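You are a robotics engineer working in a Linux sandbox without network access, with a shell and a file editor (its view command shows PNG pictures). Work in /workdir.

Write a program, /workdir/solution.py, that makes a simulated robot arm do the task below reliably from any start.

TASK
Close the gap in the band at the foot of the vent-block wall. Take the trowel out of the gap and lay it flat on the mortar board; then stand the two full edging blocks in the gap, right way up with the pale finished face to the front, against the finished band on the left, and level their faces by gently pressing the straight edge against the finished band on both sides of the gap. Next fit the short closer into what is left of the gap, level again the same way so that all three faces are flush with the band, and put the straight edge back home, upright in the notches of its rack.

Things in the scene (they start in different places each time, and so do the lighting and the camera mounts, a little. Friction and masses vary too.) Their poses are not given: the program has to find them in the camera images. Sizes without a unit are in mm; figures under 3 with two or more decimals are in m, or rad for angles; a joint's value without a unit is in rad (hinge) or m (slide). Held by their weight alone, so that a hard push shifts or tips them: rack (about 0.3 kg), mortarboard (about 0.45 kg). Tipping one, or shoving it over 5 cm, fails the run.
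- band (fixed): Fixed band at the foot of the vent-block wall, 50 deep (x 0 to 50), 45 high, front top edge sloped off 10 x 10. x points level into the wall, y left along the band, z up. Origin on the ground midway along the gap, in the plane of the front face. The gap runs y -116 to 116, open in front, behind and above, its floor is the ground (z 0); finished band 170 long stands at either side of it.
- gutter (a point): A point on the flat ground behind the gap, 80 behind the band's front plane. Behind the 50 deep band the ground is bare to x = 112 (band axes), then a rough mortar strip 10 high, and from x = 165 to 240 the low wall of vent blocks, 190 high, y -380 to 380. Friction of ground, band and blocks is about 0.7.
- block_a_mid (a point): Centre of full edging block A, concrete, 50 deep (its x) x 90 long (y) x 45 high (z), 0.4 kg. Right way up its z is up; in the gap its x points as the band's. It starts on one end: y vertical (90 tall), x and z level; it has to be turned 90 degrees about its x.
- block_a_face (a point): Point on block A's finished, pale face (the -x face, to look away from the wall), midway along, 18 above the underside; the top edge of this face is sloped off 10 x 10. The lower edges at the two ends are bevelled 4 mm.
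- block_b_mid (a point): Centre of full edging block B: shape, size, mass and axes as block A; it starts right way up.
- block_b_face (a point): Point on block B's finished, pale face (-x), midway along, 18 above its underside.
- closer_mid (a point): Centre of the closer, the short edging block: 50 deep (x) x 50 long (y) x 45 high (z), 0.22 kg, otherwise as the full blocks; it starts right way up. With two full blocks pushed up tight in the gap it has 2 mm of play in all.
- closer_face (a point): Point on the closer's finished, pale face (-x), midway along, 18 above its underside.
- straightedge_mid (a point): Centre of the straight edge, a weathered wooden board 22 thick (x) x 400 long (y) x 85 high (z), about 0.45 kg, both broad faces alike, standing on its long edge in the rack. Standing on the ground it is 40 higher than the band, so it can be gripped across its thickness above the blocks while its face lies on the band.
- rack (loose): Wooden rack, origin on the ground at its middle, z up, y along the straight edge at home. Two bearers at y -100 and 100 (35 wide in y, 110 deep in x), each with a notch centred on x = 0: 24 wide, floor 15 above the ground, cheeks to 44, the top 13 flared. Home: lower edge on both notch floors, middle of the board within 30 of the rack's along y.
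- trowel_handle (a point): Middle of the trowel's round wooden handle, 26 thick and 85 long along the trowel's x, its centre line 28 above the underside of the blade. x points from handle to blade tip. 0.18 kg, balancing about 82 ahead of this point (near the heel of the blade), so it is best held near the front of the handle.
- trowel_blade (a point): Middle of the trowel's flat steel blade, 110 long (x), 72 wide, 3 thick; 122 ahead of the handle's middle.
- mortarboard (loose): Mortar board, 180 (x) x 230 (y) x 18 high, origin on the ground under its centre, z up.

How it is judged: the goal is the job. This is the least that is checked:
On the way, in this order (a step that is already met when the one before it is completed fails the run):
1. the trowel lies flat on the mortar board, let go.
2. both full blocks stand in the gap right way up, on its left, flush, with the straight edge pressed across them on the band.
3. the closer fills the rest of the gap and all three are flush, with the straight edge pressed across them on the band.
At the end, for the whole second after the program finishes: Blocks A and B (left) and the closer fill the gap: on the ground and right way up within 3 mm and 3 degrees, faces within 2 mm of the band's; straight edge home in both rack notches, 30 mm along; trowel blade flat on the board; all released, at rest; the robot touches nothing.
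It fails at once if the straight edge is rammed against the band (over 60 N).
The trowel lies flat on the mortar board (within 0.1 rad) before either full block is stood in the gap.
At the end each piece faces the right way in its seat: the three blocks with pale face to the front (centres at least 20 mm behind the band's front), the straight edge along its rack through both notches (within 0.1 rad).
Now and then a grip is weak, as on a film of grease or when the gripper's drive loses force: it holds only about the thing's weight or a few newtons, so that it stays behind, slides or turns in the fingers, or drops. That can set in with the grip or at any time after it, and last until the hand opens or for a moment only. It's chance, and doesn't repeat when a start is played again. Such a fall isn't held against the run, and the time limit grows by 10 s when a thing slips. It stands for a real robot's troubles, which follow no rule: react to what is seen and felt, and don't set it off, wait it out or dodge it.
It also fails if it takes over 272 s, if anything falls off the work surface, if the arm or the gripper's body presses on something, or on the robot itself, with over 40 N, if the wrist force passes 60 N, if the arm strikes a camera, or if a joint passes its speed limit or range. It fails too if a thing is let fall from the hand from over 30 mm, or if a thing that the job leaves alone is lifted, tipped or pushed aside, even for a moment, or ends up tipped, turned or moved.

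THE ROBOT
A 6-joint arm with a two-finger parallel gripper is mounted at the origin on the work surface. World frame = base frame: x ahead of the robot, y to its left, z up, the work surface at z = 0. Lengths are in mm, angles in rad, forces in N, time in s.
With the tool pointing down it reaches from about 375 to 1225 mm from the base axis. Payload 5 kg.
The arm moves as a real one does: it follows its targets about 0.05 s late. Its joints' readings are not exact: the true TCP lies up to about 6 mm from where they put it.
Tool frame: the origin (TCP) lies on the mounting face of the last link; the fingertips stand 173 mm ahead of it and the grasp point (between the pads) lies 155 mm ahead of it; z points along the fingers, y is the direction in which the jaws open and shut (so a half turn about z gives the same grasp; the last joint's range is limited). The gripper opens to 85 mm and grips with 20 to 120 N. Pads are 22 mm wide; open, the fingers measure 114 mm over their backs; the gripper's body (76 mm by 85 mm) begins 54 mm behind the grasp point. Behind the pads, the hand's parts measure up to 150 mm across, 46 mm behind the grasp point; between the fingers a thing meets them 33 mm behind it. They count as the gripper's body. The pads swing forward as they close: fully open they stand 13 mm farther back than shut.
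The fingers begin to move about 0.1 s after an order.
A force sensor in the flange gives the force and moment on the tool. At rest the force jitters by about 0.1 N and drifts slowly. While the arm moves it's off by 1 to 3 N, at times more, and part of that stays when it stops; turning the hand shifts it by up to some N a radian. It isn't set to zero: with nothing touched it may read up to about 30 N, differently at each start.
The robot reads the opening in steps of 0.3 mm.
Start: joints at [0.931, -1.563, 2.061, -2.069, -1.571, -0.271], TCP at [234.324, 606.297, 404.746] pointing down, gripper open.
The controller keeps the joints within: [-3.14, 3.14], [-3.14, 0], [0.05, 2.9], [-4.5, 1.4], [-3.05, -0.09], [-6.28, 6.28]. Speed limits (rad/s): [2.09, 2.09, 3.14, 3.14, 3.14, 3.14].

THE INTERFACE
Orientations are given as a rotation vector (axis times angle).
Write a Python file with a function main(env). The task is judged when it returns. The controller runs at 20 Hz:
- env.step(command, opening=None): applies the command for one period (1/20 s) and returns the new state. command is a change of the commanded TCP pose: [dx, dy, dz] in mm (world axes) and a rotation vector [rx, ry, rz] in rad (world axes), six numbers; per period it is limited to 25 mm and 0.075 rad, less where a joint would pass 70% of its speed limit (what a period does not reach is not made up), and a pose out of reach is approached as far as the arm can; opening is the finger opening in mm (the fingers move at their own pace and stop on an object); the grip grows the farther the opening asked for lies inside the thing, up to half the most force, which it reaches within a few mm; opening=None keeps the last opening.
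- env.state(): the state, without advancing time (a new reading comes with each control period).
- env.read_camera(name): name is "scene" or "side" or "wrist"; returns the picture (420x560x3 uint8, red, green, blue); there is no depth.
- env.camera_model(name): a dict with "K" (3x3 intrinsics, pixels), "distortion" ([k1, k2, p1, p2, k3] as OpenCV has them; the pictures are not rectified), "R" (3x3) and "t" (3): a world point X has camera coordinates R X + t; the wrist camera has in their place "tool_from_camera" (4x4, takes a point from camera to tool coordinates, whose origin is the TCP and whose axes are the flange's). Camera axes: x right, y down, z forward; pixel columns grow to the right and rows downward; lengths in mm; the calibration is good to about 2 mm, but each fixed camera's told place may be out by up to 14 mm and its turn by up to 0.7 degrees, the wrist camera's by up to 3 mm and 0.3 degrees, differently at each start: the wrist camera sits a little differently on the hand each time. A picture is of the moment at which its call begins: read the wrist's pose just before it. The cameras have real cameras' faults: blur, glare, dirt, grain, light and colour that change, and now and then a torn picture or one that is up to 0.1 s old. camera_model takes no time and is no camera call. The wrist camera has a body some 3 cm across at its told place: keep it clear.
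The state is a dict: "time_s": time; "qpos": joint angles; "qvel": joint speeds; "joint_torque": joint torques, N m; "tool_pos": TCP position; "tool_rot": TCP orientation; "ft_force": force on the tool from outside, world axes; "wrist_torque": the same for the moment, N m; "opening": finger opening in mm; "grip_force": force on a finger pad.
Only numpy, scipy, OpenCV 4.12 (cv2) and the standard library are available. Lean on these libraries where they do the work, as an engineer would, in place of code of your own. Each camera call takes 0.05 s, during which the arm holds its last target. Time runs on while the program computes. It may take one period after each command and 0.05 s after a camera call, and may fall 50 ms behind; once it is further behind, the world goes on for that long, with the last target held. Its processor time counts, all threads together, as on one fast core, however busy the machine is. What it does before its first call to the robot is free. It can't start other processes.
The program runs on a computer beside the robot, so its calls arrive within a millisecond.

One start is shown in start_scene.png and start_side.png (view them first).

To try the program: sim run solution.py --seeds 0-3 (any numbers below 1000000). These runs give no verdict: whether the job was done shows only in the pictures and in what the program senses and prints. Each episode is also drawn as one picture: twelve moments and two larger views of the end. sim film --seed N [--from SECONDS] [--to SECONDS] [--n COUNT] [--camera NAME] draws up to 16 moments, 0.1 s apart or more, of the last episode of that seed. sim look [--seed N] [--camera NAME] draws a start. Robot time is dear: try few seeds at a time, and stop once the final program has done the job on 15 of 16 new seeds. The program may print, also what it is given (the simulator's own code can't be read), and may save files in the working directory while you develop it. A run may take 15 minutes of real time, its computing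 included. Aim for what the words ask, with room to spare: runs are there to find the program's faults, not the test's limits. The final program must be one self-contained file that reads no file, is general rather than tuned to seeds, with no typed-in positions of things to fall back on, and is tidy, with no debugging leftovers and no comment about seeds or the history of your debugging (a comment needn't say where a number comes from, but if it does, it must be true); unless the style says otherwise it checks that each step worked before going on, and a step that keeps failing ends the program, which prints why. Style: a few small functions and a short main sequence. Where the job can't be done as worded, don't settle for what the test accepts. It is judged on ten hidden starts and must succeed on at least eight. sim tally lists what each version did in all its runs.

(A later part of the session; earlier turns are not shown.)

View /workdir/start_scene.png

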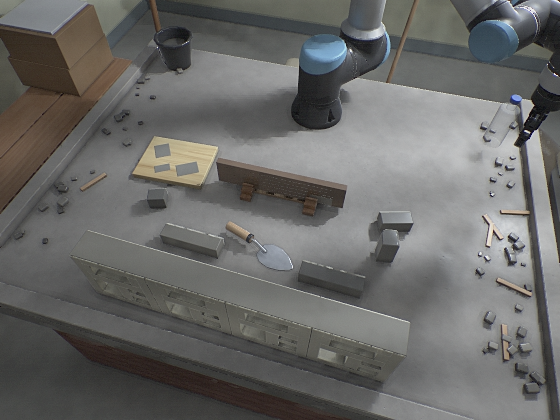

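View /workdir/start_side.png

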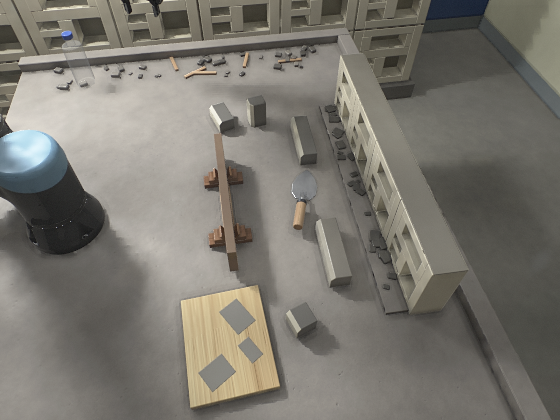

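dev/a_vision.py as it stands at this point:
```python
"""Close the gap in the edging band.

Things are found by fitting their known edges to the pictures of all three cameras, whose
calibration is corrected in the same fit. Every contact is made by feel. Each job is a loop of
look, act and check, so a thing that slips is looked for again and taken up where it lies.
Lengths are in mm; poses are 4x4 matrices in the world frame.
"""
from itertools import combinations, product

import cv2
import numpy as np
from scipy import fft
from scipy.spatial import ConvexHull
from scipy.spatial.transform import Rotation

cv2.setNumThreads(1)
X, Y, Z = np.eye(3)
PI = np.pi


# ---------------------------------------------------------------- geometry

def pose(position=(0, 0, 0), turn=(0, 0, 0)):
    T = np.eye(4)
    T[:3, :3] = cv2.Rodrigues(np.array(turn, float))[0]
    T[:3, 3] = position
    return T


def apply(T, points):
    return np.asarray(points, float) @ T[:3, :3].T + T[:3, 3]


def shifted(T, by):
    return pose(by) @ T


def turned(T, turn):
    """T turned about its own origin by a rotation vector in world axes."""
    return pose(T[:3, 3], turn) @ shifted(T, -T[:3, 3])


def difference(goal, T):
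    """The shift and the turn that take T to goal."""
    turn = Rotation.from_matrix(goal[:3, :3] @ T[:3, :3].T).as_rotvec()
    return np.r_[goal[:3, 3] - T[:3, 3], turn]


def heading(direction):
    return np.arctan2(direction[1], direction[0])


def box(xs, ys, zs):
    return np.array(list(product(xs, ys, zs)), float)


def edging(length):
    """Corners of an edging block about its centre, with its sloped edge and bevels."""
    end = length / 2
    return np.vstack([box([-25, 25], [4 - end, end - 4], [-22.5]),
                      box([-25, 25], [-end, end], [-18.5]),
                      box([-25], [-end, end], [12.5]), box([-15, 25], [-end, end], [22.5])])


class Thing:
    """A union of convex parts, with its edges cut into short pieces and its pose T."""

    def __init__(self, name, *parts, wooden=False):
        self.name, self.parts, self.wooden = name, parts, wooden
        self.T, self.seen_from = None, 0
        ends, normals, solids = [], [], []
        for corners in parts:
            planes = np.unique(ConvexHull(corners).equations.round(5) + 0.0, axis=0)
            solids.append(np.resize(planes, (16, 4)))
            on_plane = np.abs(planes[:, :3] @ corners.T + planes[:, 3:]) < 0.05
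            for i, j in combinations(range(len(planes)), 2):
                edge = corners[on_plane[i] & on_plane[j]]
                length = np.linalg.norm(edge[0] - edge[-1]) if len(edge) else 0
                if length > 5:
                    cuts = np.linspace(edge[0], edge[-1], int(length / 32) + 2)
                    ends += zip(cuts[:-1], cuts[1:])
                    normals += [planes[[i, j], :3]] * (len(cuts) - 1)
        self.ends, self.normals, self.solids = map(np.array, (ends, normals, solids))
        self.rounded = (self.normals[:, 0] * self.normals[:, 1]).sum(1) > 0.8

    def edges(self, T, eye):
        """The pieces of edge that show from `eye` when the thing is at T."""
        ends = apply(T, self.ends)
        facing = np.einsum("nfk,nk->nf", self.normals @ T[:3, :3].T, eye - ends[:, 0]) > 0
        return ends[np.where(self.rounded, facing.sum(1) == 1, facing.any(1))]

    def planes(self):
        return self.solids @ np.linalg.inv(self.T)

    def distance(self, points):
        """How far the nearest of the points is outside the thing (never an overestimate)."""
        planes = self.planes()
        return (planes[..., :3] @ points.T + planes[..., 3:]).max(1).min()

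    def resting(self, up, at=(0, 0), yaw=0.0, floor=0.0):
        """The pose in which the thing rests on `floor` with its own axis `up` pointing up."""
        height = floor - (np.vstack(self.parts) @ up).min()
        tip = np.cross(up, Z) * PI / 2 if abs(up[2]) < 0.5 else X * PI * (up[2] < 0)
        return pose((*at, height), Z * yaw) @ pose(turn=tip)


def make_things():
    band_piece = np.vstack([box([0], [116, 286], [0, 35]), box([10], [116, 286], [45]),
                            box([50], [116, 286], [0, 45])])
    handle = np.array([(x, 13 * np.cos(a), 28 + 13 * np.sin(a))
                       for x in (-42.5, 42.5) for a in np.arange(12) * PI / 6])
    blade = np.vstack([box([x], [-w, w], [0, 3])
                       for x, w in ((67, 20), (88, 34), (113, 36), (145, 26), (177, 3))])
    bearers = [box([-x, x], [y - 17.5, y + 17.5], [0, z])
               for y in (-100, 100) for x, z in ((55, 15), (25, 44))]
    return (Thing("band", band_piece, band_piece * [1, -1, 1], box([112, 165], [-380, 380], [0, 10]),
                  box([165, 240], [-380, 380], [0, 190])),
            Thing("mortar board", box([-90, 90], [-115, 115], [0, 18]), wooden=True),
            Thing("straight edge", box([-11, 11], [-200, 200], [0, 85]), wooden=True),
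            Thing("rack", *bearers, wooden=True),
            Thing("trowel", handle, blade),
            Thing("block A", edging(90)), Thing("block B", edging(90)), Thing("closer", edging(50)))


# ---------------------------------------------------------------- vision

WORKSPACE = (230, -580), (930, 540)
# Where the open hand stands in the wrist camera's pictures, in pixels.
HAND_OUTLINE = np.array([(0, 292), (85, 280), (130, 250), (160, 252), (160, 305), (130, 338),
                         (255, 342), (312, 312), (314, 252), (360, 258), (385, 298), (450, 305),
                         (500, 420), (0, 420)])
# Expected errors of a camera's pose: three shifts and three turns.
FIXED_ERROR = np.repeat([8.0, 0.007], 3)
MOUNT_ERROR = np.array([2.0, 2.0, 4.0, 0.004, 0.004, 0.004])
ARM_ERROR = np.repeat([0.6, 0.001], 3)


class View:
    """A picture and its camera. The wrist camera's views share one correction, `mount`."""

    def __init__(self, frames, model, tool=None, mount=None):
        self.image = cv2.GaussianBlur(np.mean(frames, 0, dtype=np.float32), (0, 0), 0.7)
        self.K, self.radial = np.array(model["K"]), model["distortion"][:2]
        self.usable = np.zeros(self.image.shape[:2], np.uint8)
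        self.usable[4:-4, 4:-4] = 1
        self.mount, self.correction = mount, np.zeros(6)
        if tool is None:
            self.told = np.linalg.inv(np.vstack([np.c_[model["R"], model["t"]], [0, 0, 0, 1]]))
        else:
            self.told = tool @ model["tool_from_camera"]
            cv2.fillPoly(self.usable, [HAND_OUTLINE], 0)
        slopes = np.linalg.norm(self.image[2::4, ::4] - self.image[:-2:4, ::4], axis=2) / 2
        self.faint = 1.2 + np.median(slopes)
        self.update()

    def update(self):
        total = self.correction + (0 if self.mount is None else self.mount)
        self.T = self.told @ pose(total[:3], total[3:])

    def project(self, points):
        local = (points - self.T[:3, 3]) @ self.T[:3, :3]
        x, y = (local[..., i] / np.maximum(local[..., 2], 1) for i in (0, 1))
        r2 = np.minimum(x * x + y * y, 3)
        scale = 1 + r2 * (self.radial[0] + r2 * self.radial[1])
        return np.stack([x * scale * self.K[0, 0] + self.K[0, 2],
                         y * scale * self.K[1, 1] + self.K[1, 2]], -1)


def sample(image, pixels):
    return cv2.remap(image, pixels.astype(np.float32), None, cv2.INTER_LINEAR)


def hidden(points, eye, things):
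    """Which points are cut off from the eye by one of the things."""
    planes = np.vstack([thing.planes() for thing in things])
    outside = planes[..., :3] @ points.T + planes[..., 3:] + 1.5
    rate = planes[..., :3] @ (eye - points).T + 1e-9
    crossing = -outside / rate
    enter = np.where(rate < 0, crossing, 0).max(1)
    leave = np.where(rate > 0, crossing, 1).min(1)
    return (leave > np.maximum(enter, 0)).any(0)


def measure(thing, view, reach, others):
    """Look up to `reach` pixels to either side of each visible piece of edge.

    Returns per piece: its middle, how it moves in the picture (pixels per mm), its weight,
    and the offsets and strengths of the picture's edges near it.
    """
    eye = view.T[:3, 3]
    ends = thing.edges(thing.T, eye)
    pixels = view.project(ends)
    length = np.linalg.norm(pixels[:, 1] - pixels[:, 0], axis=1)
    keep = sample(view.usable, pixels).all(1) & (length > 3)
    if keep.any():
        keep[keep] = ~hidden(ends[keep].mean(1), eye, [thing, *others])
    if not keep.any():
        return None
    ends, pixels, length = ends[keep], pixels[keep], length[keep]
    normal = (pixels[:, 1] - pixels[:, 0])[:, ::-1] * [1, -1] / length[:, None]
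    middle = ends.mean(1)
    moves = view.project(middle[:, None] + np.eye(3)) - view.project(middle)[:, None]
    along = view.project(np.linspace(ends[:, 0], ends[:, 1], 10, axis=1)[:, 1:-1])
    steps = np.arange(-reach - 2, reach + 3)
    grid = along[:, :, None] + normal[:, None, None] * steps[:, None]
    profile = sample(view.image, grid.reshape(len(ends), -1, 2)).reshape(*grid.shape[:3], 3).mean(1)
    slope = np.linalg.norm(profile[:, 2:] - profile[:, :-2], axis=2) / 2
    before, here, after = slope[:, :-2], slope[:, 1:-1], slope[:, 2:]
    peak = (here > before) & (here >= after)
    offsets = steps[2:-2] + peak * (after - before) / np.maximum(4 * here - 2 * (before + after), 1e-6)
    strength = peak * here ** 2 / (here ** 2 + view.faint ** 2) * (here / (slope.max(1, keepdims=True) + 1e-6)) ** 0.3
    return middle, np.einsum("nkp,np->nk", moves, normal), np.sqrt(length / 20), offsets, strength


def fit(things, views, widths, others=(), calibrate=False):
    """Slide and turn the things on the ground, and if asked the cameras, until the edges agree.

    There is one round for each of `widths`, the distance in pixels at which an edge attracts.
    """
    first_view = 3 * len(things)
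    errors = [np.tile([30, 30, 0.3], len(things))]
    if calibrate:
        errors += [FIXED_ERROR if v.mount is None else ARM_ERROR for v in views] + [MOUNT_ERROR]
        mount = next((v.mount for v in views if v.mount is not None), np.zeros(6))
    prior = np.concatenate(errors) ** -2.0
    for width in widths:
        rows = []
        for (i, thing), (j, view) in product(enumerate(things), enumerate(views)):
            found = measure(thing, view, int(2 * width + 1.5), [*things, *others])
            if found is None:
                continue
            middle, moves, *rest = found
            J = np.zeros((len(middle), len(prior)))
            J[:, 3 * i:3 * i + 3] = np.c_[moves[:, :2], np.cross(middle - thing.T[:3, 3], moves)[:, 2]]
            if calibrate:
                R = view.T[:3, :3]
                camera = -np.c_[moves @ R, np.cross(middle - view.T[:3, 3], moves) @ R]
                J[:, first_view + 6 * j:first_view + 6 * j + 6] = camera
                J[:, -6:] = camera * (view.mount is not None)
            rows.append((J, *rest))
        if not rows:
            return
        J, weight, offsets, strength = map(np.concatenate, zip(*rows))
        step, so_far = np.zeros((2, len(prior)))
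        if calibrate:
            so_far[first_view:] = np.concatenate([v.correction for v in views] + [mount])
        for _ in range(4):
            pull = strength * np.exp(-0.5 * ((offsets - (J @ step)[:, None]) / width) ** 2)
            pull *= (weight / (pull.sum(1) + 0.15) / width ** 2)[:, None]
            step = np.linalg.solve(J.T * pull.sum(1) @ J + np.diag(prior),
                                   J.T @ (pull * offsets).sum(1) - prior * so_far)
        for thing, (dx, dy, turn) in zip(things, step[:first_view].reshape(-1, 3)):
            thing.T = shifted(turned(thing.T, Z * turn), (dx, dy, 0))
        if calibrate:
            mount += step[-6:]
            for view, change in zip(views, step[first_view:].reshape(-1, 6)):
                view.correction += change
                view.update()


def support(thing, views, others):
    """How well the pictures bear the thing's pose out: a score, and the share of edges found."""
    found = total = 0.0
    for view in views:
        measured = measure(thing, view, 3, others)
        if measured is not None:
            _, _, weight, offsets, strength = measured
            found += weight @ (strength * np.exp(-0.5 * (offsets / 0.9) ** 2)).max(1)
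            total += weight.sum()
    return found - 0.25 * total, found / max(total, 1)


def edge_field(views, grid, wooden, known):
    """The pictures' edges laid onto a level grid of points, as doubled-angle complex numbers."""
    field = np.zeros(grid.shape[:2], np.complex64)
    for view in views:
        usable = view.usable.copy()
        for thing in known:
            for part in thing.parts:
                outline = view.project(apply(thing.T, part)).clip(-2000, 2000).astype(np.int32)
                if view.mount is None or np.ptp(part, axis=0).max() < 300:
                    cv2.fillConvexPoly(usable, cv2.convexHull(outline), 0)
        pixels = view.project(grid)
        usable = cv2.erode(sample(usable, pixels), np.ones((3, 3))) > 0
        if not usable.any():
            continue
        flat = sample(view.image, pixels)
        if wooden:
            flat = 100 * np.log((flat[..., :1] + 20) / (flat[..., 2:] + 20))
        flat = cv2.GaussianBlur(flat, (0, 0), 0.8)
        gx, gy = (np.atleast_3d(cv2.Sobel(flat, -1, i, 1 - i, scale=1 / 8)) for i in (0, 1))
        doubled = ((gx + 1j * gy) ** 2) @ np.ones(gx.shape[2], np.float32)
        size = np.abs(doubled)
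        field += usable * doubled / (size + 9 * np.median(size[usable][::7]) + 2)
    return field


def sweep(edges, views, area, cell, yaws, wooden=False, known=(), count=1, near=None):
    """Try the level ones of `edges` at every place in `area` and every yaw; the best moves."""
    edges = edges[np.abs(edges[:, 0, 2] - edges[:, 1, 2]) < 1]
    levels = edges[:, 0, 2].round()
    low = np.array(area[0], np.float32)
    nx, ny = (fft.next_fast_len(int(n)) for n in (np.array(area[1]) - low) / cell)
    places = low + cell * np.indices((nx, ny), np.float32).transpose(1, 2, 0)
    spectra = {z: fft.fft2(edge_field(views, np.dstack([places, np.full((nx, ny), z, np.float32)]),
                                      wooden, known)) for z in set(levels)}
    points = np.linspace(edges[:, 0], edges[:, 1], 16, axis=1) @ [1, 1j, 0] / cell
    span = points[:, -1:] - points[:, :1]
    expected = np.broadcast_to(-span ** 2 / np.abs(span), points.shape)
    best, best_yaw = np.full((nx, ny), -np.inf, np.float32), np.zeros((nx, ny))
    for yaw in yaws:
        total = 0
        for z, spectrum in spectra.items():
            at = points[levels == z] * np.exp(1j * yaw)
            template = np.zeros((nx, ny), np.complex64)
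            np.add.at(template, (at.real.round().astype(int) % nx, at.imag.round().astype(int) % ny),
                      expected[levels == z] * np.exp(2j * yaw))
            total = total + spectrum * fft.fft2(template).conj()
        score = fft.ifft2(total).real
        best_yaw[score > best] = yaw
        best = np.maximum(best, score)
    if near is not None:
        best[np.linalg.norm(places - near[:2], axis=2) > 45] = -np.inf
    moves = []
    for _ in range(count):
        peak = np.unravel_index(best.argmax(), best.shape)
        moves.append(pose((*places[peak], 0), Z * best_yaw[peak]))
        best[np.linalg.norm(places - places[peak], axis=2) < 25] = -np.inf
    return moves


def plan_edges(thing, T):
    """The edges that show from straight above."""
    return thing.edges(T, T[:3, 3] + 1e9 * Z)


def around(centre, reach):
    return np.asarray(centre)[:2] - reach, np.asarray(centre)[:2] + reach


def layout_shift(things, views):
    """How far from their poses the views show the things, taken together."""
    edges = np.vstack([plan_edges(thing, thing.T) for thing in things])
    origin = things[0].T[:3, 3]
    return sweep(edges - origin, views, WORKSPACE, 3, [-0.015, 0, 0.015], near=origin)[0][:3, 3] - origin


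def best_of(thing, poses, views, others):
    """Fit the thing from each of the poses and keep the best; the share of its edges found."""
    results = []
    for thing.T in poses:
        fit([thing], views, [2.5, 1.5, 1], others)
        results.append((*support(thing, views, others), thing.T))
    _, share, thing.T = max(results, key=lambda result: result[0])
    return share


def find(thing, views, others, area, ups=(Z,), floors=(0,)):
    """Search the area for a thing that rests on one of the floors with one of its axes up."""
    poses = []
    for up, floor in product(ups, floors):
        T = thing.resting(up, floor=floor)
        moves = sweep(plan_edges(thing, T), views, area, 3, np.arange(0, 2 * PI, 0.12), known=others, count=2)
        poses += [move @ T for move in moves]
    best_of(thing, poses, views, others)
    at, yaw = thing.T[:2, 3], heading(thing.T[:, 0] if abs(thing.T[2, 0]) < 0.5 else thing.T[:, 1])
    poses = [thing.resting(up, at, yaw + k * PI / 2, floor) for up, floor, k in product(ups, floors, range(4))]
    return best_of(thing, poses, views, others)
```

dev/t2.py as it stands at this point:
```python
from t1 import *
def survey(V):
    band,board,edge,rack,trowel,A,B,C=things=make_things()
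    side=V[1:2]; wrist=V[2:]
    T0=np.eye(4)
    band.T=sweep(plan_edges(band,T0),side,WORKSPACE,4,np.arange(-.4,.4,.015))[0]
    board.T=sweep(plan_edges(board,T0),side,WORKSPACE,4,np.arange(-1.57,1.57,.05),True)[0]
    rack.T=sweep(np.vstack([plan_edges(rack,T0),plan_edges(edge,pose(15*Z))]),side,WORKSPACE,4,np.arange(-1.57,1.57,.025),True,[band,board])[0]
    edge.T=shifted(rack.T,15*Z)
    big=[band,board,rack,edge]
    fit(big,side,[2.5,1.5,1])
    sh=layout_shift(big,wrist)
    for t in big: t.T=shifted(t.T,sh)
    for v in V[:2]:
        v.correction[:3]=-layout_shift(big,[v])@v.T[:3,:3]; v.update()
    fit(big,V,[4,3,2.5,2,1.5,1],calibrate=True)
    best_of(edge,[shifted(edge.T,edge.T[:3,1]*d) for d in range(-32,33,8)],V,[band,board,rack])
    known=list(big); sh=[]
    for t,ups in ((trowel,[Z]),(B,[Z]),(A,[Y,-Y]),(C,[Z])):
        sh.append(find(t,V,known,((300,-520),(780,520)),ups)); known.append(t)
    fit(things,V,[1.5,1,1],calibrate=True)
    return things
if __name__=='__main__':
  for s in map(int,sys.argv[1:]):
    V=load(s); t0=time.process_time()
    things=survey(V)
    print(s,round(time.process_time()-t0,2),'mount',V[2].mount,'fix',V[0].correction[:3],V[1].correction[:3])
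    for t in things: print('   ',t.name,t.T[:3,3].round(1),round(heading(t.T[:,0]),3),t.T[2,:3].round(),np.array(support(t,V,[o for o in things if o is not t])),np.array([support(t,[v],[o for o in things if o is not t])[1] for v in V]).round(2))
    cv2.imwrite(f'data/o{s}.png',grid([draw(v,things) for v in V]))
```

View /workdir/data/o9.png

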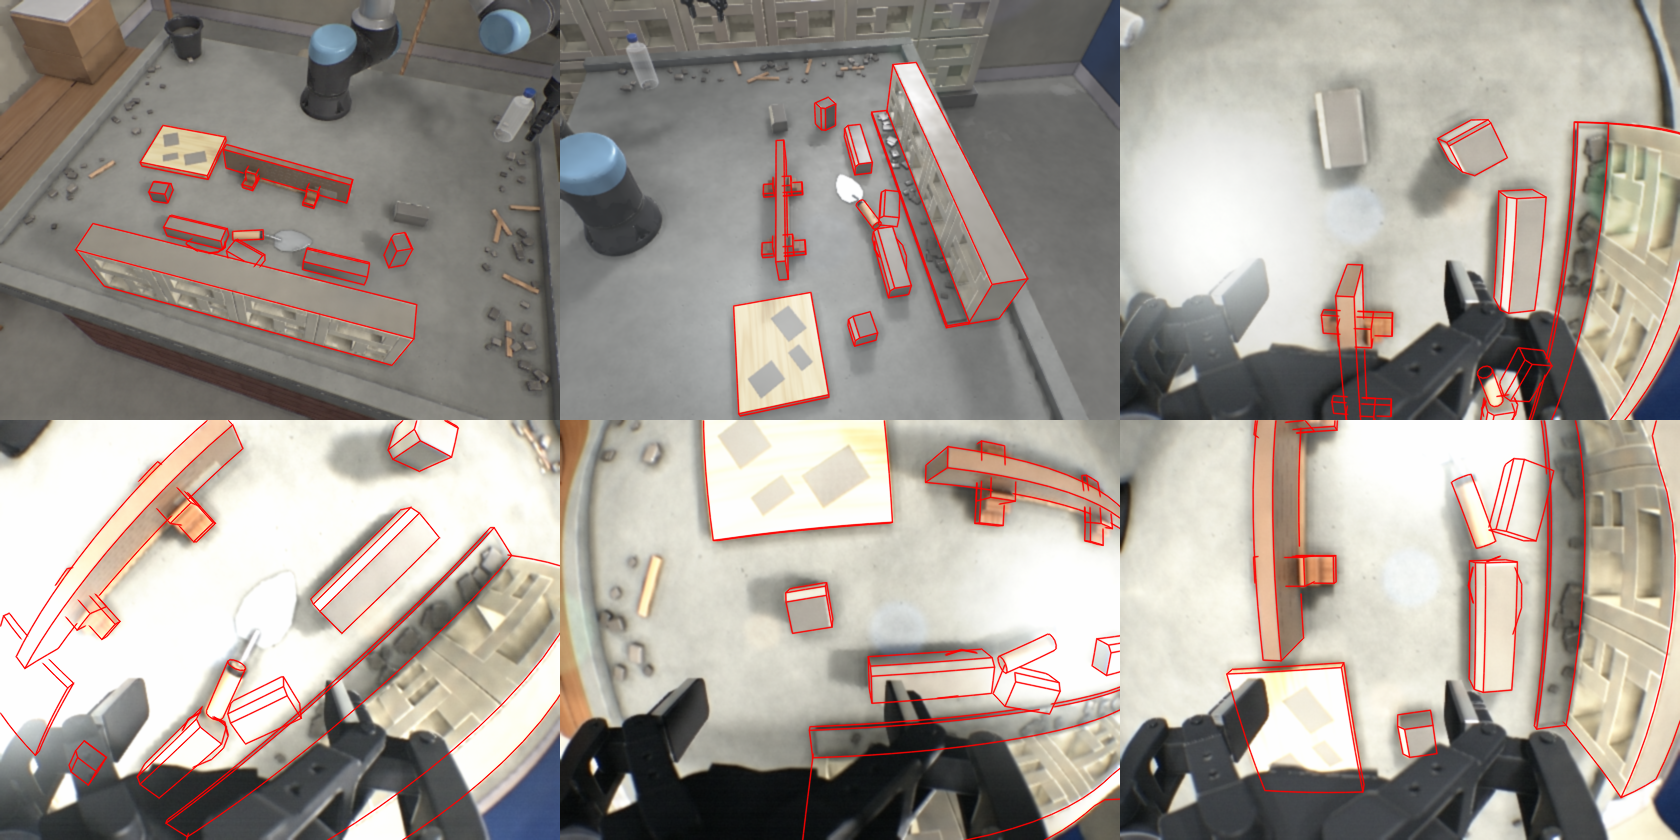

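```bash
cd /workdir; python3 - <<'E'
s=open('dev/a_vision.py').read()
a=s.index("        self.image = cv2.Gauss"); b=s.index("    def update(self)")
s=s[:a]+'''        image = cv2.GaussianBlur(np.mean(frames, 0, dtype=np.float32), (0, 0), 0.7)
        self.faint = 1.2 + np.median(np.linalg.norm(image[2::4, ::4] - image[:-2:4, ::4], axis=2)) / 2
        usable = np.pad(np.ones(np.subtract(image.shape[:2], 8), np.uint8), 4)
        self.mount, self.correction = mount, np.zeros(6)
        if tool is None:
            self.told = np.linalg.inv(np.vstack([np.c_[model["R"], model["t"]], [0, 0, 0, 1]]))
        else:
            self.told = tool @ model["tool_from_camera"]
            cv2.fillPoly(usable, [HAND_OUTLINE], 0)
        self.K = model["K"] + np.outer([100, 60, 0], Z)
        maps = cv2.initUndistortRectifyMap(model["K"], model["distortion"], None, self.K,
                                           (image.shape[1] + 200, image.shape[0] + 120), cv2.CV_32FC2)
        self.image, self.usable = sample(image, maps[0]), sample(usable, maps[0])
        self.update()

'''+s[b:]
a=s.index("        local = (points - self.T"); b=s.index("def sample(")
s=s[:a]+'''        rays = (points - self.T[:3, 3]) @ (self.T[:3, :3] @ self.K.T)
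        return rays[..., :2] / np.maximum(rays[..., 2:], 1)


'''+s[b:]
s=s.replace('''                outline = view.project(apply(thing.T, part)).clip(-2000, 2000).astype(np.int32)
                if view.mount is None or np.ptp(part, axis=0).max() < 300:
                    cv2.fillConvexPoly(usable, cv2.convexHull(outline), 0)
''','''                outline = view.project(apply(thing.T, part)).clip(-9999, 9999).astype(np.int32)
                cv2.fillConvexPoly(usable, cv2.convexHull(outline), 0)
''')
s=s.replace('''    field = np.zeros(grid.shape[:2], np.complex64)
''','''    field, seen = np.zeros(grid.shape[:2], np.complex64), np.full(grid.shape[:2], 2, np.float32)
''').replace('''    return field
''','''        seen += usable
    return field / seen
''').replace("MOUNT_ERROR = np.array([2.0, 2.0, 4.0, 0.004, 0.004, 0.004])","MOUNT_ERROR = np.array([2.0, 2.0, 4.0, 0.007, 0.007, 0.015])")
a=s.index("def find(")
s=s[:a]+'''def find(thing, views, others, area, ups=(Z,), floors=(0,)):
    """Search the area for a thing that rests on one of the floors with one of its axes up."""
    def candidates(area, cell, yaws, count):
        starts = [thing.resting(up, floor=floor) for up, floor in product(ups, floors)]
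        return [move @ T for T in starts
                for move in sweep(plan_edges(thing, T), views, area, cell, yaws, False, others, count)]

    best_of(thing, candidates(area, 3.5, np.arange(0, 2 * PI, 0.13), 3), views, others)
    yaw = heading(thing.T[:, 0] if abs(thing.T[2, 0]) < 0.5 else thing.T[:, 1])
    spot = around(thing.T[:, 3], np.abs(np.vstack(thing.parts)).max() + 35)
    variants = [T for k in range(4) for T in candidates(spot, 2, yaw + k * PI / 2 + np.arange(-1, 2) * 0.07, 1)]
    return best_of(thing, [thing.T, *variants], views, others)
'''
s=s.replace("    _, share, thing.T = max(","    if DEBUG: print('      ',thing.name,[(round(r[0],1),*r[2][:2,3].round().tolist(),round(float(heading(r[2][:,0])),2),int(round(r[2][2,1]))) for r in sorted(results,key=lambda r:-r[0])[:4]].__repr__().replace('np.float64',''))\n    _, share, thing.T = max(").replace("PI = np.pi\n","PI = np.pi\nDEBUG = 1\n")
open('dev/a_vision.py','w').write(s)
s=open('dev/t2.py').read()
a=s.index("    rack.T=sweep"); b=s.index("    best_of(edge")
s=s[:a]+'''    fit([band,board],side,[2.5,1.5,1])
    def align(v,th): v.correction[:3]-=layout_shift(th,[v])@v.T[:3,:3]; v.update()
    align(V[0],[band,board])
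    fit([band,board],V[:2],[2.5,2,1.5,1],calibrate=True)
    best_of(rack,sweep(np.vstack([plan_edges(rack,T0),plan_edges(edge,pose(15*Z))]),V[:2],WORKSPACE,4,np.arange(-1.57,1.57,.025),True,[band,board],3),V[:2],[band,board])
    edge.T=shifted(rack.T,15*Z)
    big=[band,board,rack,edge]
    sh=layout_shift(big,wrist)
    for t in big: t.T=shifted(t.T,sh)
    for v in V[:2]:
        v.correction[:3]+=sh@v.T[:3,:3]; v.update()
    fit(big,V,[4,3,2.5,2,1.5,1],calibrate=True)
'''+s[b:]
s=s.replace("for t in things: print(","for t in things[4:]: print(")
open('dev/t2.py','w').write(s)
E
cat > dev/all.sh <<'E'
export OMP_NUM_THREADS=1 OPENBLAS_NUM_THREADS=1; echo 0 1 2 3 4 5 6 7 8 9 10 11 | xargs -n3 -P4 sh -c 'python3 dev/t2.py $0 $1 $2 > data/l$0.txt 2>&1'; cat data/l0.txt data/l3.txt data/l6.txt data/l9.txt
E
sh dev/all.sh | grep -v '^    [a-z]'
```

```text
       rack [((22.9), 420.0, -15.0, -0.06, 0), ((11.6), 409.0, -214.0, -0.06, 0), ((9.4), 423.0, 18.0, -0.07, 0)]
       straight edge [((44.6), 432.0, -23.0, -0.05, 0), ((44.5), 432.0, -23.0, -0.05, 0), ((44.1), 432.0, -22.0, -0.05, 0), ((43.0), 432.0, -22.0, -0.05, 0)]
       trowel [((9.5), 629.0, -65.0, 1.62, 0), ((-0.1), 465.0, -24.0, -1.75, 0), ((-2.6), 604.0, -60.0, 1.42, 0)]
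       trowel [((9.8), 629.0, -65.0, 1.62, 0), ((9.6), 629.0, -65.0, 1.62, 0), ((2.5), 559.0, 72.0, 3.07, 0), ((1.4), 820.0, 29.0, -0.01, 0)]
       block B [((5.8), 423.0, 345.0, -2.49, 0), ((-2.6), 477.0, -36.0, -0.02, 0), ((-5.2), 479.0, -5.0, -0.05, 0)]
       block B [((7.8), 422.0, 344.0, -2.57, 0), ((7.8), 422.0, 344.0, -2.57, 0), ((6.7), 422.0, 344.0, 0.57, 0), ((-2.1), 424.0, 385.0, -0.79, 0)]
       block A [((5.6), 564.0, 328.0, 0.08, 1), ((1.9), 566.0, 328.0, -3.04, -1), ((0.1), 629.0, -284.0, -1.69, 1), ((-1.6), 625.0, -284.0, 1.41, -1)]
       block A [((5.8), 563.0, 329.0, -1.42, -1), ((5.6), 564.0, 328.0, 0.08, 1), ((5.6), 564.0, 328.0, 0.07, 1), ((4.5), 565.0, 325.0, 1.52, 1)]
       closer [((4.1), 578.0, -343.0, 2.93, 0), ((-4.1), 478.0, -11.0, -0.05, 0), ((-4.2), 477.0, -41.0, -0.01, 0)]
       closer [((7.7), 568.0, -342.0, -0.11, 0), ((4.9), 568.0, -343.0, 1.44, 0), ((2.8), 577.0, -342.0, 2.89, 0), ((2.7), 577.0, -342.0, 2.9, 0)]
0 3.98 mount [ 0.818  0.34  -4.04   0.004 -0.004  0.02 ] fix [ 5.727 10.522 -1.346] [ 6.133 -6.086  2.112]
       rack [((19.2), 423.0, -42.0, 0.0, 0), ((3.8), 423.0, -21.0, -0.02, 0), ((2.5), 422.0, -81.0, 0.03, 0)]
       straight edge [((77.4), 435.0, -34.0, 0.01, 0), ((77.3), 435.0, -34.0, 0.01, 0), ((77.2), 435.0, -34.0, 0.01, 0), ((65.7), 435.0, -23.0, 0.02, 0)]
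       trowel [((33.7), 605.0, -46.0, 1.48, 0), ((7.0), 587.0, -165.0, 1.57, 0), ((6.1), 614.0, -158.0, 1.8, 0)]
       trowel [((34.1), 605.0, -46.0, 1.48, 0), ((33.8), 605.0, -46.0, 1.48, 0), ((14.8), 607.0, -46.0, -1.56, 0), ((-0.2), 819.0, 9.0, -0.13, 0)]
       block B [((17.4), 443.0, 345.0, -0.26, 0), ((4.3), 397.0, 344.0, -0.15, 0), ((-2.1), 597.0, -38.0, -0.12, 0)]
       block B [((17.4), 443.0, 345.0, -0.26, 0), ((17.4), 443.0, 345.0, -0.26, 0), ((12.8), 451.0, 343.0, 2.89, 0), ((-0.2), 369.0, 327.0, 1.31, 0)]
       block A [((25.1), 584.0, 335.0, 0.49, 1), ((13.1), 583.0, 335.0, 0.39, -1), ((2.5), 597.0, 294.0, 0.38, 1), ((1.1), 597.0, 293.0, -2.79, -1)]
       block A [((25.1), 584.0, 335.0, 0.49, 1), ((25.1), 584.0, 335.0, 0.49, 1), ((16.6), 587.0, 338.0, -1.03, 1), ((15.9), 583.0, 335.0, -2.74, -1)]
       closer [((19.3), 542.0, -326.0, -0.45, 0), ((4.8), 510.0, 330.0, 1.74, 0), ((0.5), 596.0, -33.0, -0.0, 0)]
       closer [((19.3), 542.0, -326.0, -0.45, 0), ((19.3), 542.0, -326.0, -0.45, 0), ((13.7), 539.0, -333.0, 1.11, 0), ((12.1), 543.0, -325.0, -2.06, 0)]
1 4.28 mount [ 3.302  0.072 -2.192  0.003 -0.004  0.02 ] fix [ 0.951 -2.745 -8.664] [12.218 -6.946 -0.513]
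       rack [((21.0), 421.0, -20.0, -0.03, 0), ((9.4), 413.0, -220.0, -0.04, 0), ((6.5), 419.0, -57.0, -0.03, 0)]
       straight edge [((73.7), 428.0, -18.0, -0.03, 0), ((73.6), 428.0, -18.0, -0.03, 0), ((73.5), 428.0, -18.0, -0.03, 0), ((69.3), 428.0, -23.0, -0.03, 0)]
       trowel [((41.2), 579.0, -57.0, 1.06, 0), ((14.9), 557.0, -43.0, 0.84, 0), ((12.7), 602.0, -66.0, 1.29, 0)]
       trowel [((41.2), 579.0, -57.0, 1.06, 0), ((41.2), 579.0, -57.0, 1.06, 0), ((16.0), 680.0, 140.0, -2.02, 0), ((2.0), 720.0, -15.0, 2.67, 0)]
       block B [((26.0), 430.0, 352.0, 0.24, 0), ((17.6), 426.0, 367.0, 0.24, 0), ((12.0), 436.0, 328.0, 0.23, 0)]
       block B [((26.1), 430.0, 352.0, 0.24, 0), ((26.1), 430.0, 352.0, 0.24, 0), ((17.8), 440.0, 354.0, -2.91, 0), ((-0.8), 470.0, 294.0, -1.37, 0)]
       block A [((22.5), 557.0, 338.0, 0.29, 1), ((13.2), 559.0, 339.0, -2.85, -1), ((0.6), 569.0, 299.0, -2.89, -1), ((-0.0), 607.0, -319.0, -1.21, -1)]
       block A [((23.1), 557.0, 338.0, 0.29, 1), ((23.1), 556.0, 338.0, 0.29, 1), ((16.7), 556.0, 341.0, -1.25, -1), ((16.5), 560.0, 342.0, -1.25, 1)]
       closer [((20.9), 540.0, -371.0, 0.46, 0), ((0.2), 575.0, -70.0, -0.44, 0), ((-5.1), 690.0, -59.0, -3.13, 0)]
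       closer [((20.9), 540.0, -371.0, 0.46, 0), ((20.9), 540.0, -371.0, 0.46, 0), ((15.7), 540.0, -371.0, 2.03, 0), ((11.6), 548.0, -365.0, -2.66, 0)]
2 4.54 mount [ 1.093 -2.545 -2.999 -0.004 -0.008  0.015] fix [ -3.131   4.216 -11.502] [ 0.884  3.848 -3.277]
       rack [((24.1), 429.0, -36.0, 0.0, 0), ((8.0), 425.0, -12.0, -0.05, 0), ((5.6), 426.0, -72.0, 0.02, 0)]
       straight edge [((83.9), 438.0, -36.0, 0.01, 0), ((83.9), 438.0, -37.0, 0.01, 0), ((83.9), 438.0, -36.0, 0.01, 0), ((73.3), 438.0, -41.0, 0.01, 0)]
       trowel [((36.1), 574.0, -78.0, 1.2, 0), ((13.3), 597.0, -85.0, 1.43, 0), ((7.4), 600.0, -257.0, -2.19, 0)]
       trowel [((36.2), 574.0, -78.0, 1.2, 0), ((36.1), 574.0, -78.0, 1.2, 0), ((4.8), 516.0, 57.0, -0.4, 0), ((1.5), 571.0, -81.0, -2.01, 0)]
       block B [((21.1), 570.0, 351.0, 0.35, 0), ((18.1), 527.0, -358.0, -0.47, 0), ((3.2), 576.0, -83.0, 2.82, 0)]
       block B [((21.2), 570.0, 351.0, 0.35, 0), ((21.2), 570.0, 351.0, 0.35, 0), ((14.0), 579.0, 355.0, -2.79, 0), ((-1.5), 591.0, 390.0, -1.09, 0)]
       block A [((19.6), 417.0, 351.0, -0.17, 1), ((14.3), 419.0, 350.0, 3.03, -1), ((5.3), 418.0, 307.0, -0.19, 1), ((4.8), 530.0, -359.0, -0.58, -1)]
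       block A [((20.5), 416.0, 349.0, -0.17, -1), ((19.6), 417.0, 351.0, -0.17, 1), ((19.6), 417.0, 351.0, -0.17, 1), ((14.7), 418.0, 349.0, 2.94, 1)]
       closer [((26.7), 536.0, -341.0, -0.49, 0), ((5.3), 570.0, -99.0, 2.75, 0), ((4.9), 570.0, -75.0, -0.38, 0)]
       closer [((26.8), 536.0, -341.0, -0.49, 0), ((26.7), 536.0, -341.0, -0.49, 0), ((15.1), 536.0, -340.0, -2.07, 0), ((12.6), 544.0, -345.0, 2.7, 0)]
3 3.94 mount [ 1.025 -0.386 -0.272 -0.001 -0.003  0.019] fix [ 1.762 -0.715 -7.545] [13.449  2.319 -4.696]
       rack [((22.7), 429.0, -33.0, -0.01, 0), ((6.4), 427.0, -70.0, 0.02, 0), ((5.4), 429.0, -5.0, -0.02, 0)]
       straight edge [((85.5), 440.0, -20.0, 0.01, 0), ((85.5), 440.0, -20.0, 0.01, 0), ((85.5), 440.0, -20.0, 0.01, 0), ((69.3), 441.0, -29.0, 0.01, 0)]
       trowel [((33.1), 602.0, -61.0, 1.15, 0), ((12.0), 578.0, -52.0, 0.92, 0), ((10.3), 658.0, 163.0, -1.63, 0)]
       trowel [((33.0), 602.0, -61.0, 1.15, 0), ((33.0), 602.0, -61.0, 1.15, 0), ((12.2), 679.0, 144.0, -1.87, 0), ((3.0), 559.0, 31.0, 2.74, 0)]
       block B [((20.8), 441.0, 371.0, 0.56, 0), ((13.9), 449.0, 357.0, 0.55, 0), ((1.3), 452.0, -39.0, 3.05, 0)]
       block B [((20.8), 441.0, 371.0, 0.56, 0), ((20.7), 441.0, 371.0, 0.56, 0), ((16.2), 450.0, 378.0, -2.59, 0), ((4.3), 501.0, 326.0, 2.12, 0)]
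       block A [((22.1), 550.0, 326.0, -0.4, -1), ((18.7), 550.0, 326.0, 2.72, 1), ((7.5), 549.0, -365.0, -1.64, -1), ((3.3), 551.0, 279.0, 2.96, -1)]
       block A [((23.9), 550.0, 328.0, -0.39, 1), ((22.2), 550.0, 326.0, -0.39, -1), ((22.1), 550.0, 326.0, -0.39, -1), ((18.6), 550.0, 326.0, 2.72, 1)]
       closer [((24.4), 552.0, -364.0, 0.18, 0), ((5.2), 590.0, -80.0, -0.44, 0), ((4.4), 601.0, -55.0, -0.41, 0)]
       closer [((24.4), 552.0, -364.0, 0.18, 0), ((24.4), 552.0, -364.0, 0.18, 0), ((15.0), 552.0, -364.0, -1.37, 0), ((12.4), 553.0, -367.0, 1.76, 0)]
4 3.92 mount [ 0.585  1.538 -2.853  0.    -0.003  0.021] fix [0.294 5.392 0.6  ] [10.288 -9.874  6.874]
       rack [((19.3), 411.0, -14.0, -0.03, 0), ((6.3), 410.0, -50.0, -0.03, 0), ((4.9), 413.0, 18.0, -0.03, 0)]
       straight edge [((94.5), 424.0, -2.0, -0.02, 0), ((94.4), 424.0, -2.0, -0.02, 0), ((94.4), 424.0, -2.0, -0.02, 0), ((76.8), 424.0, -29.0, -0.02, 0)]
       trowel [((31.7), 584.0, -41.0, 1.07, 0), ((7.7), 681.0, 49.0, 1.77, 0), ((7.3), 708.0, 69.0, 1.99, 0)]
       trowel [((32.0), 584.0, -41.0, 1.08, 0), ((23.2), 582.0, -44.0, 1.08, 0), ((13.0), 709.0, -36.0, -2.06, 0), ((0.2), 540.0, 96.0, -0.47, 0)]
       block B [((16.4), 563.0, 358.0, -2.63, 0), ((-1.4), 707.0, -21.0, -0.02, 0), ((-4.1), 667.0, 32.0, 3.13, 0)]
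       block B [((19.1), 563.0, 359.0, 0.47, 0), ((16.3), 563.0, 358.0, -2.63, 0), ((11.1), 571.0, 362.0, -2.66, 0), ((2.7), 530.0, 373.0, -1.03, 0)]
       block A [((18.1), 428.0, 324.0, -0.44, 1), ((13.3), 432.0, 321.0, 2.83, -1), ((0.3), 393.0, 292.0, 0.93, -1), ((-1.9), 635.0, -3.0, 1.46, -1)]
       block A [((18.3), 428.0, 324.0, -0.43, 1), ((18.3), 428.0, 324.0, -0.43, 1), ((17.0), 427.0, 322.0, -0.42, -1), ((15.5), 429.0, 321.0, 2.74, 1)]
       closer [((18.7), 578.0, -375.0, -0.63, 0), ((3.5), 577.0, -394.0, 2.39, 0), ((-5.5), 666.0, 47.0, 3.14, 0)]
       closer [((18.7), 578.0, -375.0, -0.63, 0), ((18.7), 578.0, -375.0, -0.63, 0), ((11.7), 576.0, -372.0, -2.18, 0), ((11.4), 581.0, -377.0, 2.51, 0)]
5 4.1 mount [ 0.959  1.761 -2.44  -0.005 -0.005  0.016] fix [-0.039 -0.416 -1.247] [16.733 -6.317  8.928]
       rack [((24.3), 436.0, -36.0, 0.04, 0), ((8.1), 435.0, -12.0, 0.02, 0), ((6.7), 437.0, -72.0, 0.05, 0)]
       straight edge [((80.1), 435.0, -28.0, 0.05, 0), ((80.1), 435.0, -28.0, 0.05, 0), ((80.0), 435.0, -28.0, 0.05, 0), ((63.8), 434.0, -7.0, 0.05, 0)]
       trowel [((33.0), 608.0, -70.0, 1.33, 0), ((11.6), 539.0, -255.0, -1.48, 0), ((4.7), 608.0, 224.0, 1.75, 0)]
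       trowel [((33.1), 608.0, -70.0, 1.33, 0), ((32.6), 609.0, -64.0, 1.32, 0), ((12.0), 607.0, -70.0, -1.76, 0), ((0.3), 825.0, -250.0, -0.27, 0)]
       block B [((12.4), 575.0, 354.0, -2.73, 0), ((6.1), 587.0, 327.0, -2.71, 0), ((0.3), 497.0, -56.0, -3.06, 0)]
       block B [((23.4), 566.0, 350.0, 0.45, 0), ((12.9), 575.0, 355.0, -2.73, 0), ((12.4), 575.0, 355.0, -2.73, 0), ((3.2), 536.0, 366.0, -1.15, 0)]
       block A [((20.1), 438.0, 315.0, -0.01, 1), ((14.4), 441.0, 315.0, -3.1, -1), ((4.9), 466.0, -444.0, -1.58, 1), ((4.6), 539.0, -366.0, 1.22, 1)]
       block A [((20.0), 439.0, 315.0, -0.0, 1), ((20.0), 439.0, 315.0, -0.0, 1), ((17.3), 438.0, 314.0, 0.03, -1), ((15.7), 442.0, 318.0, -1.6, 1)]
       closer [((21.8), 541.0, -353.0, -0.21, 0), ((5.9), 503.0, -348.0, -0.14, 0), ((-0.8), 495.0, 289.0, -2.32, 0)]
       closer [((21.8), 541.0, -353.0, -0.21, 0), ((21.8), 541.0, -353.0, -0.21, 0), ((14.0), 553.0, -355.0, 2.95, 0), ((9.3), 552.0, -357.0, -1.76, 0)]
6 4.0 mount [ 0.784 -0.648 -1.175  0.    -0.006  0.019] fix [ 3.583 -0.482  2.26 ] [ 9.824  6.482 -0.567]
       rack [((20.4), 426.0, -26.0, -0.04, 0), ((8.2), 418.0, 4.0, 0.02, 0), ((3.5), 422.0, -63.0, -0.04, 0)]
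       straight edge [((89.7), 439.0, -28.0, -0.02, 0), ((89.4), 439.0, -28.0, -0.02, 0), ((89.3), 439.0, -28.0, -0.02, 0), ((75.1), 439.0, -45.0, -0.02, 0)]
       trowel [((30.3), 626.0, -24.0, 1.73, 0), ((11.7), 614.0, 193.0, -1.61, 0), ((11.4), 649.0, -16.0, 1.93, 0)]
       trowel [((34.0), 627.0, -27.0, 1.74, 0), ((29.2), 626.0, -25.0, 1.73, 0), ((-0.6), 565.0, 158.0, 0.18, 0), ((-1.1), 710.0, 103.0, -2.9, 0)]
       block B [((24.5), 541.0, 348.0, 0.52, 0), ((2.5), 450.0, -40.0, 2.87, 0), ((-5.4), 705.0, -13.0, -3.1, 0)]
       block B [((24.5), 541.0, 348.0, 0.52, 0), ((24.5), 541.0, 348.0, 0.52, 0), ((18.0), 549.0, 353.0, -2.68, 0), ((0.8), 585.0, 336.0, 1.92, 0)]
       block A [((22.6), 417.0, 319.0, -0.45, 1), ((15.5), 419.0, 318.0, 2.68, -1), ((2.0), 418.0, 274.0, -0.36, 1), ((0.2), 626.0, -291.0, -0.75, -1)]
       block A [((22.7), 417.0, 319.0, -0.45, 1), ((22.7), 417.0, 319.0, -0.45, 1), ((19.9), 417.0, 319.0, -0.44, -1), ((16.7), 418.0, 318.0, 2.65, 1)]
       closer [((11.7), 576.0, -352.0, 2.88, 0), ((6.1), 442.0, -51.0, -3.11, 0), ((4.7), 549.0, -345.0, -0.24, 0)]
       closer [((22.4), 566.0, -350.0, -0.31, 0), ((11.7), 576.0, -352.0, 2.87, 0), ((10.8), 576.0, -352.0, 2.87, 0), ((8.3), 576.0, -351.0, -1.83, 0)]
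7 4.1 mount [ 1.894  0.776 -1.145  0.004 -0.005  0.021] fix [-0.961  5.158 -5.695] [14.722 -0.16   3.606]
       rack [((26.1), 422.0, -37.0, -0.04, 0), ((16.1), 444.0, -39.0, 0.08, 0), ((9.1), 418.0, -73.0, -0.03, 0)]
       straight edge [((68.7), 425.0, -33.0, -0.02, 0), ((68.6), 425.0, -34.0, -0.02, 0), ((68.4), 425.0, -33.0, -0.02, 0), ((56.7), 424.0, -53.0, -0.02, 0)]
       trowel [((34.1), 607.0, -38.0, 1.42, 0), ((11.7), 620.0, 186.0, -1.51, 0), ((6.9), 583.0, -32.0, 1.19, 0)]
       trowel [((33.0), 607.0, -39.0, 1.42, 0), ((33.0), 607.0, -39.0, 1.42, 0), ((13.4), 606.0, -44.0, -1.71, 0), ((1.8), 547.0, 67.0, 3.04, 0)]
       block B [((20.8), 447.0, 339.0, -0.12, 0), ((8.7), 493.0, 348.0, -0.09, 0), ((-6.5), 701.0, -2.0, 3.13, 0)]
       block B [((21.7), 447.0, 339.0, -0.12, 0), ((21.7), 447.0, 339.0, -0.12, 0), ((11.4), 459.0, 338.0, 2.98, 0), ((1.6), 468.0, 276.0, -1.6, 0)]
       block A [((26.9), 536.0, 317.0, -0.23, 1), ((18.8), 536.0, 316.0, 2.87, -1), ((-1.1), 724.0, -77.0, -1.59, -1), ((-1.4), 720.0, -7.0, 1.58, 1)]
       block A [((27.0), 536.0, 317.0, -0.23, 1), ((26.9), 536.0, 317.0, -0.23, 1), ((23.9), 536.0, 316.0, -0.22, -1), ((21.3), 539.0, 319.0, -1.79, 1)]
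       closer [((20.7), 564.0, -353.0, -0.33, 0), ((-5.3), 700.0, 13.0, 3.14, 0), ((-6.9), 701.0, -23.0, 3.12, 0)]
       closer [((20.8), 564.0, -353.0, -0.33, 0), ((20.8), 564.0, -353.0, -0.33, 0), ((10.0), 575.0, -356.0, 2.89, 0), ((3.7), 572.0, -364.0, 1.22, 0)]
8 4.31 mount [ 2.253 -0.168 -1.436  0.001 -0.007  0.016] fix [ 0.846 -5.599 -1.786] [11.625 -9.201 11.723]
       rack [((21.4), 406.0, -26.0, -0.04, 0), ((14.8), 392.0, -28.0, -0.04, 0), ((5.9), 404.0, -62.0, -0.05, 0)]
       straight edge [((75.4), 423.0, -21.0, -0.04, 0), ((74.9), 423.0, -21.0, -0.04, 0), ((74.8), 423.0, -21.0, -0.04, 0), ((58.0), 422.0, -41.0, -0.05, 0)]
       trowel [((11.1), 653.0, -56.0, 1.91, 0), ((9.4), 632.0, -62.0, 1.74, 0), ((4.6), 462.0, 213.0, 0.69, 0)]
       trowel [((19.5), 650.0, -62.0, 1.89, 0), ((17.8), 649.0, -62.0, -1.33, 0), ((15.6), 649.0, -61.0, 1.88, 0), ((-0.3), 821.0, -29.0, 0.27, 0)]
       block B [((26.7), 428.0, 365.0, 0.07, 0), ((-2.7), 708.0, -75.0, -3.03, 0), ((-4.9), 708.0, -48.0, 3.07, 0)]
       block B [((26.7), 428.0, 365.0, 0.07, 0), ((26.7), 428.0, 365.0, 0.07, 0), ((12.9), 437.0, 365.0, -3.08, 0), ((1.3), 454.0, 407.0, -1.46, 0)]
       block A [((15.4), 580.0, 342.0, 0.41, -1), ((14.2), 580.0, 343.0, -2.8, 1), ((-0.1), 734.0, -112.0, -1.64, -1), ((-6.0), 645.0, -168.0, 1.5, 1)]
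       block A [((28.0), 580.0, 342.0, 0.5, 1), ((16.4), 580.0, 343.0, 0.38, -1), ((16.4), 580.0, 343.0, 0.38, -1), ((15.6), 581.0, 345.0, -1.09, -1)]
       closer [((17.1), 580.0, -370.0, 0.14, 0), ((-2.0), 709.0, -109.0, -2.84, 0), ((-4.1), 698.0, -57.0, -2.88, 0)]
       closer [((16.8), 580.0, -370.0, 0.13, 0), ((16.7), 580.0, -370.0, 0.13, 0), ((11.5), 580.0, -371.0, -1.45, 0), ((11.4), 581.0, -370.0, 1.65, 0)]
9 4.08 mount [-0.23   0.395 -1.055 -0.001 -0.006  0.017] fix [-4.885  8.207 -9.213] [12.088 -5.719 -7.304]
       rack [((20.7), 422.0, -16.0, -0.0, 0), ((8.9), 422.0, 6.0, 0.01, 0), ((7.9), 422.0, -53.0, 0.01, 0)]
       straight edge [((69.7), 432.0, -29.0, 0.02, 0), ((69.3), 432.0, -29.0, 0.02, 0), ((69.2), 432.0, -29.0, 0.02, 0), ((55.6), 432.0, -36.0, 0.03, 0)]
       trowel [((37.8), 610.0, -78.0, 1.49, 0), ((14.5), 600.0, 145.0, -1.39, 0), ((13.9), 629.0, -79.0, 1.67, 0)]
       trowel [((37.9), 610.0, -78.0, 1.49, 0), ((37.7), 610.0, -78.0, 1.49, 0), ((3.0), 550.0, 75.0, 3.14, 0), ((-0.4), 516.0, 43.0, -0.18, 0)]
       block B [((25.7), 569.0, 335.0, 0.47, 0), ((14.6), 556.0, -353.0, 0.0, 0), ((-3.9), 487.0, -30.0, -0.22, 0)]
       block B [((25.8), 569.0, 335.0, 0.47, 0), ((25.7), 569.0, 335.0, 0.47, 0), ((15.8), 578.0, 339.0, -2.68, 0), ((1.1), 611.0, 320.0, 1.97, 0)]
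       block A [((21.3), 437.0, 333.0, -0.21, 1), ((12.6), 439.0, 334.0, 3.06, -1), ((3.5), 549.0, -351.0, 1.6, 1), ((2.7), 705.0, 261.0, -1.55, -1)]
       block A [((21.9), 437.0, 333.0, -0.21, 1), ((21.8), 437.0, 333.0, -0.21, 1), ((16.6), 437.0, 332.0, -0.2, -1), ((14.6), 438.0, 334.0, -1.68, -1)]
       closer [((20.6), 556.0, -334.0, 0.02, 0), ((3.5), 444.0, 6.0, 2.95, 0), ((0.0), 602.0, -70.0, 0.21, 0)]
       closer [((20.6), 556.0, -334.0, 0.02, 0), ((20.6), 556.0, -334.0, 0.02, 0), ((14.7), 556.0, -334.0, 1.59, 0), ((13.3), 556.0, -332.0, -1.52, 0)]
10 4.08 mount [ 2.982 -1.096 -3.198 -0.003 -0.003  0.02 ] fix [-7.335  0.481 -0.844] [13.783  6.625  0.605]
       rack [((22.5), 433.0, -22.0, -0.0, 0), ((8.2), 434.0, 6.0, -0.01, 0), ((3.6), 430.0, -62.0, 0.03, 0)]
       straight edge [((90.0), 443.0, -9.0, 0.0, 0), ((88.9), 443.0, -9.0, 0.0, 0), ((88.9), 443.0, -9.0, 0.0, 0), ((75.8), 443.0, -3.0, -0.0, 0)]
       trowel [((34.6), 591.0, -85.0, 1.28, 0), ((12.5), 572.0, -76.0, 1.08, 0), ((6.1), 623.0, -90.0, 1.59, 0)]
       trowel [((34.7), 591.0, -85.0, 1.28, 0), ((34.7), 591.0, -85.0, 1.28, 0), ((3.3), 591.0, -89.0, -1.8, 0), ((0.2), 720.0, -12.0, 2.9, 0)]
       block B [((25.8), 437.0, 358.0, -0.42, 0), ((16.2), 551.0, -318.0, 0.29, 0), ((2.8), 480.0, 340.0, -0.35, 0)]
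       block B [((25.8), 437.0, 358.0, -0.42, 0), ((25.8), 437.0, 358.0, -0.42, 0), ((15.3), 445.0, 354.0, 2.71, 0), ((5.4), 431.0, 391.0, -2.08, 0)]
       block A [((25.9), 578.0, 316.0, 0.29, 1), ((16.4), 580.0, 316.0, -2.8, -1), ((1.8), 591.0, 270.0, -1.69, 1), ((1.3), 620.0, -288.0, -1.43, -1)]
       block A [((25.9), 578.0, 316.0, 0.29, 1), ((25.9), 579.0, 316.0, 0.29, 1), ((16.5), 580.0, 316.0, -2.8, -1), ((14.4), 578.0, 314.0, -1.08, -1)]
       closer [((28.0), 557.0, -337.0, 0.31, 0), ((7.5), 446.0, -10.0, 3.12, 0), ((4.1), 520.0, -342.0, 0.14, 0)]
       closer [((27.9), 557.0, -337.0, 0.31, 0), ((27.9), 557.0, -337.0, 0.31, 0), ((16.4), 566.0, -334.0, -2.81, 0), ((14.8), 557.0, -336.0, -1.26, 0)]
11 4.32 mount [ 0.324 -1.534 -2.658 -0.002 -0.007  0.016] fix [ 3.835  5.467 -9.666] [ 9.568  1.477 11.717]
```

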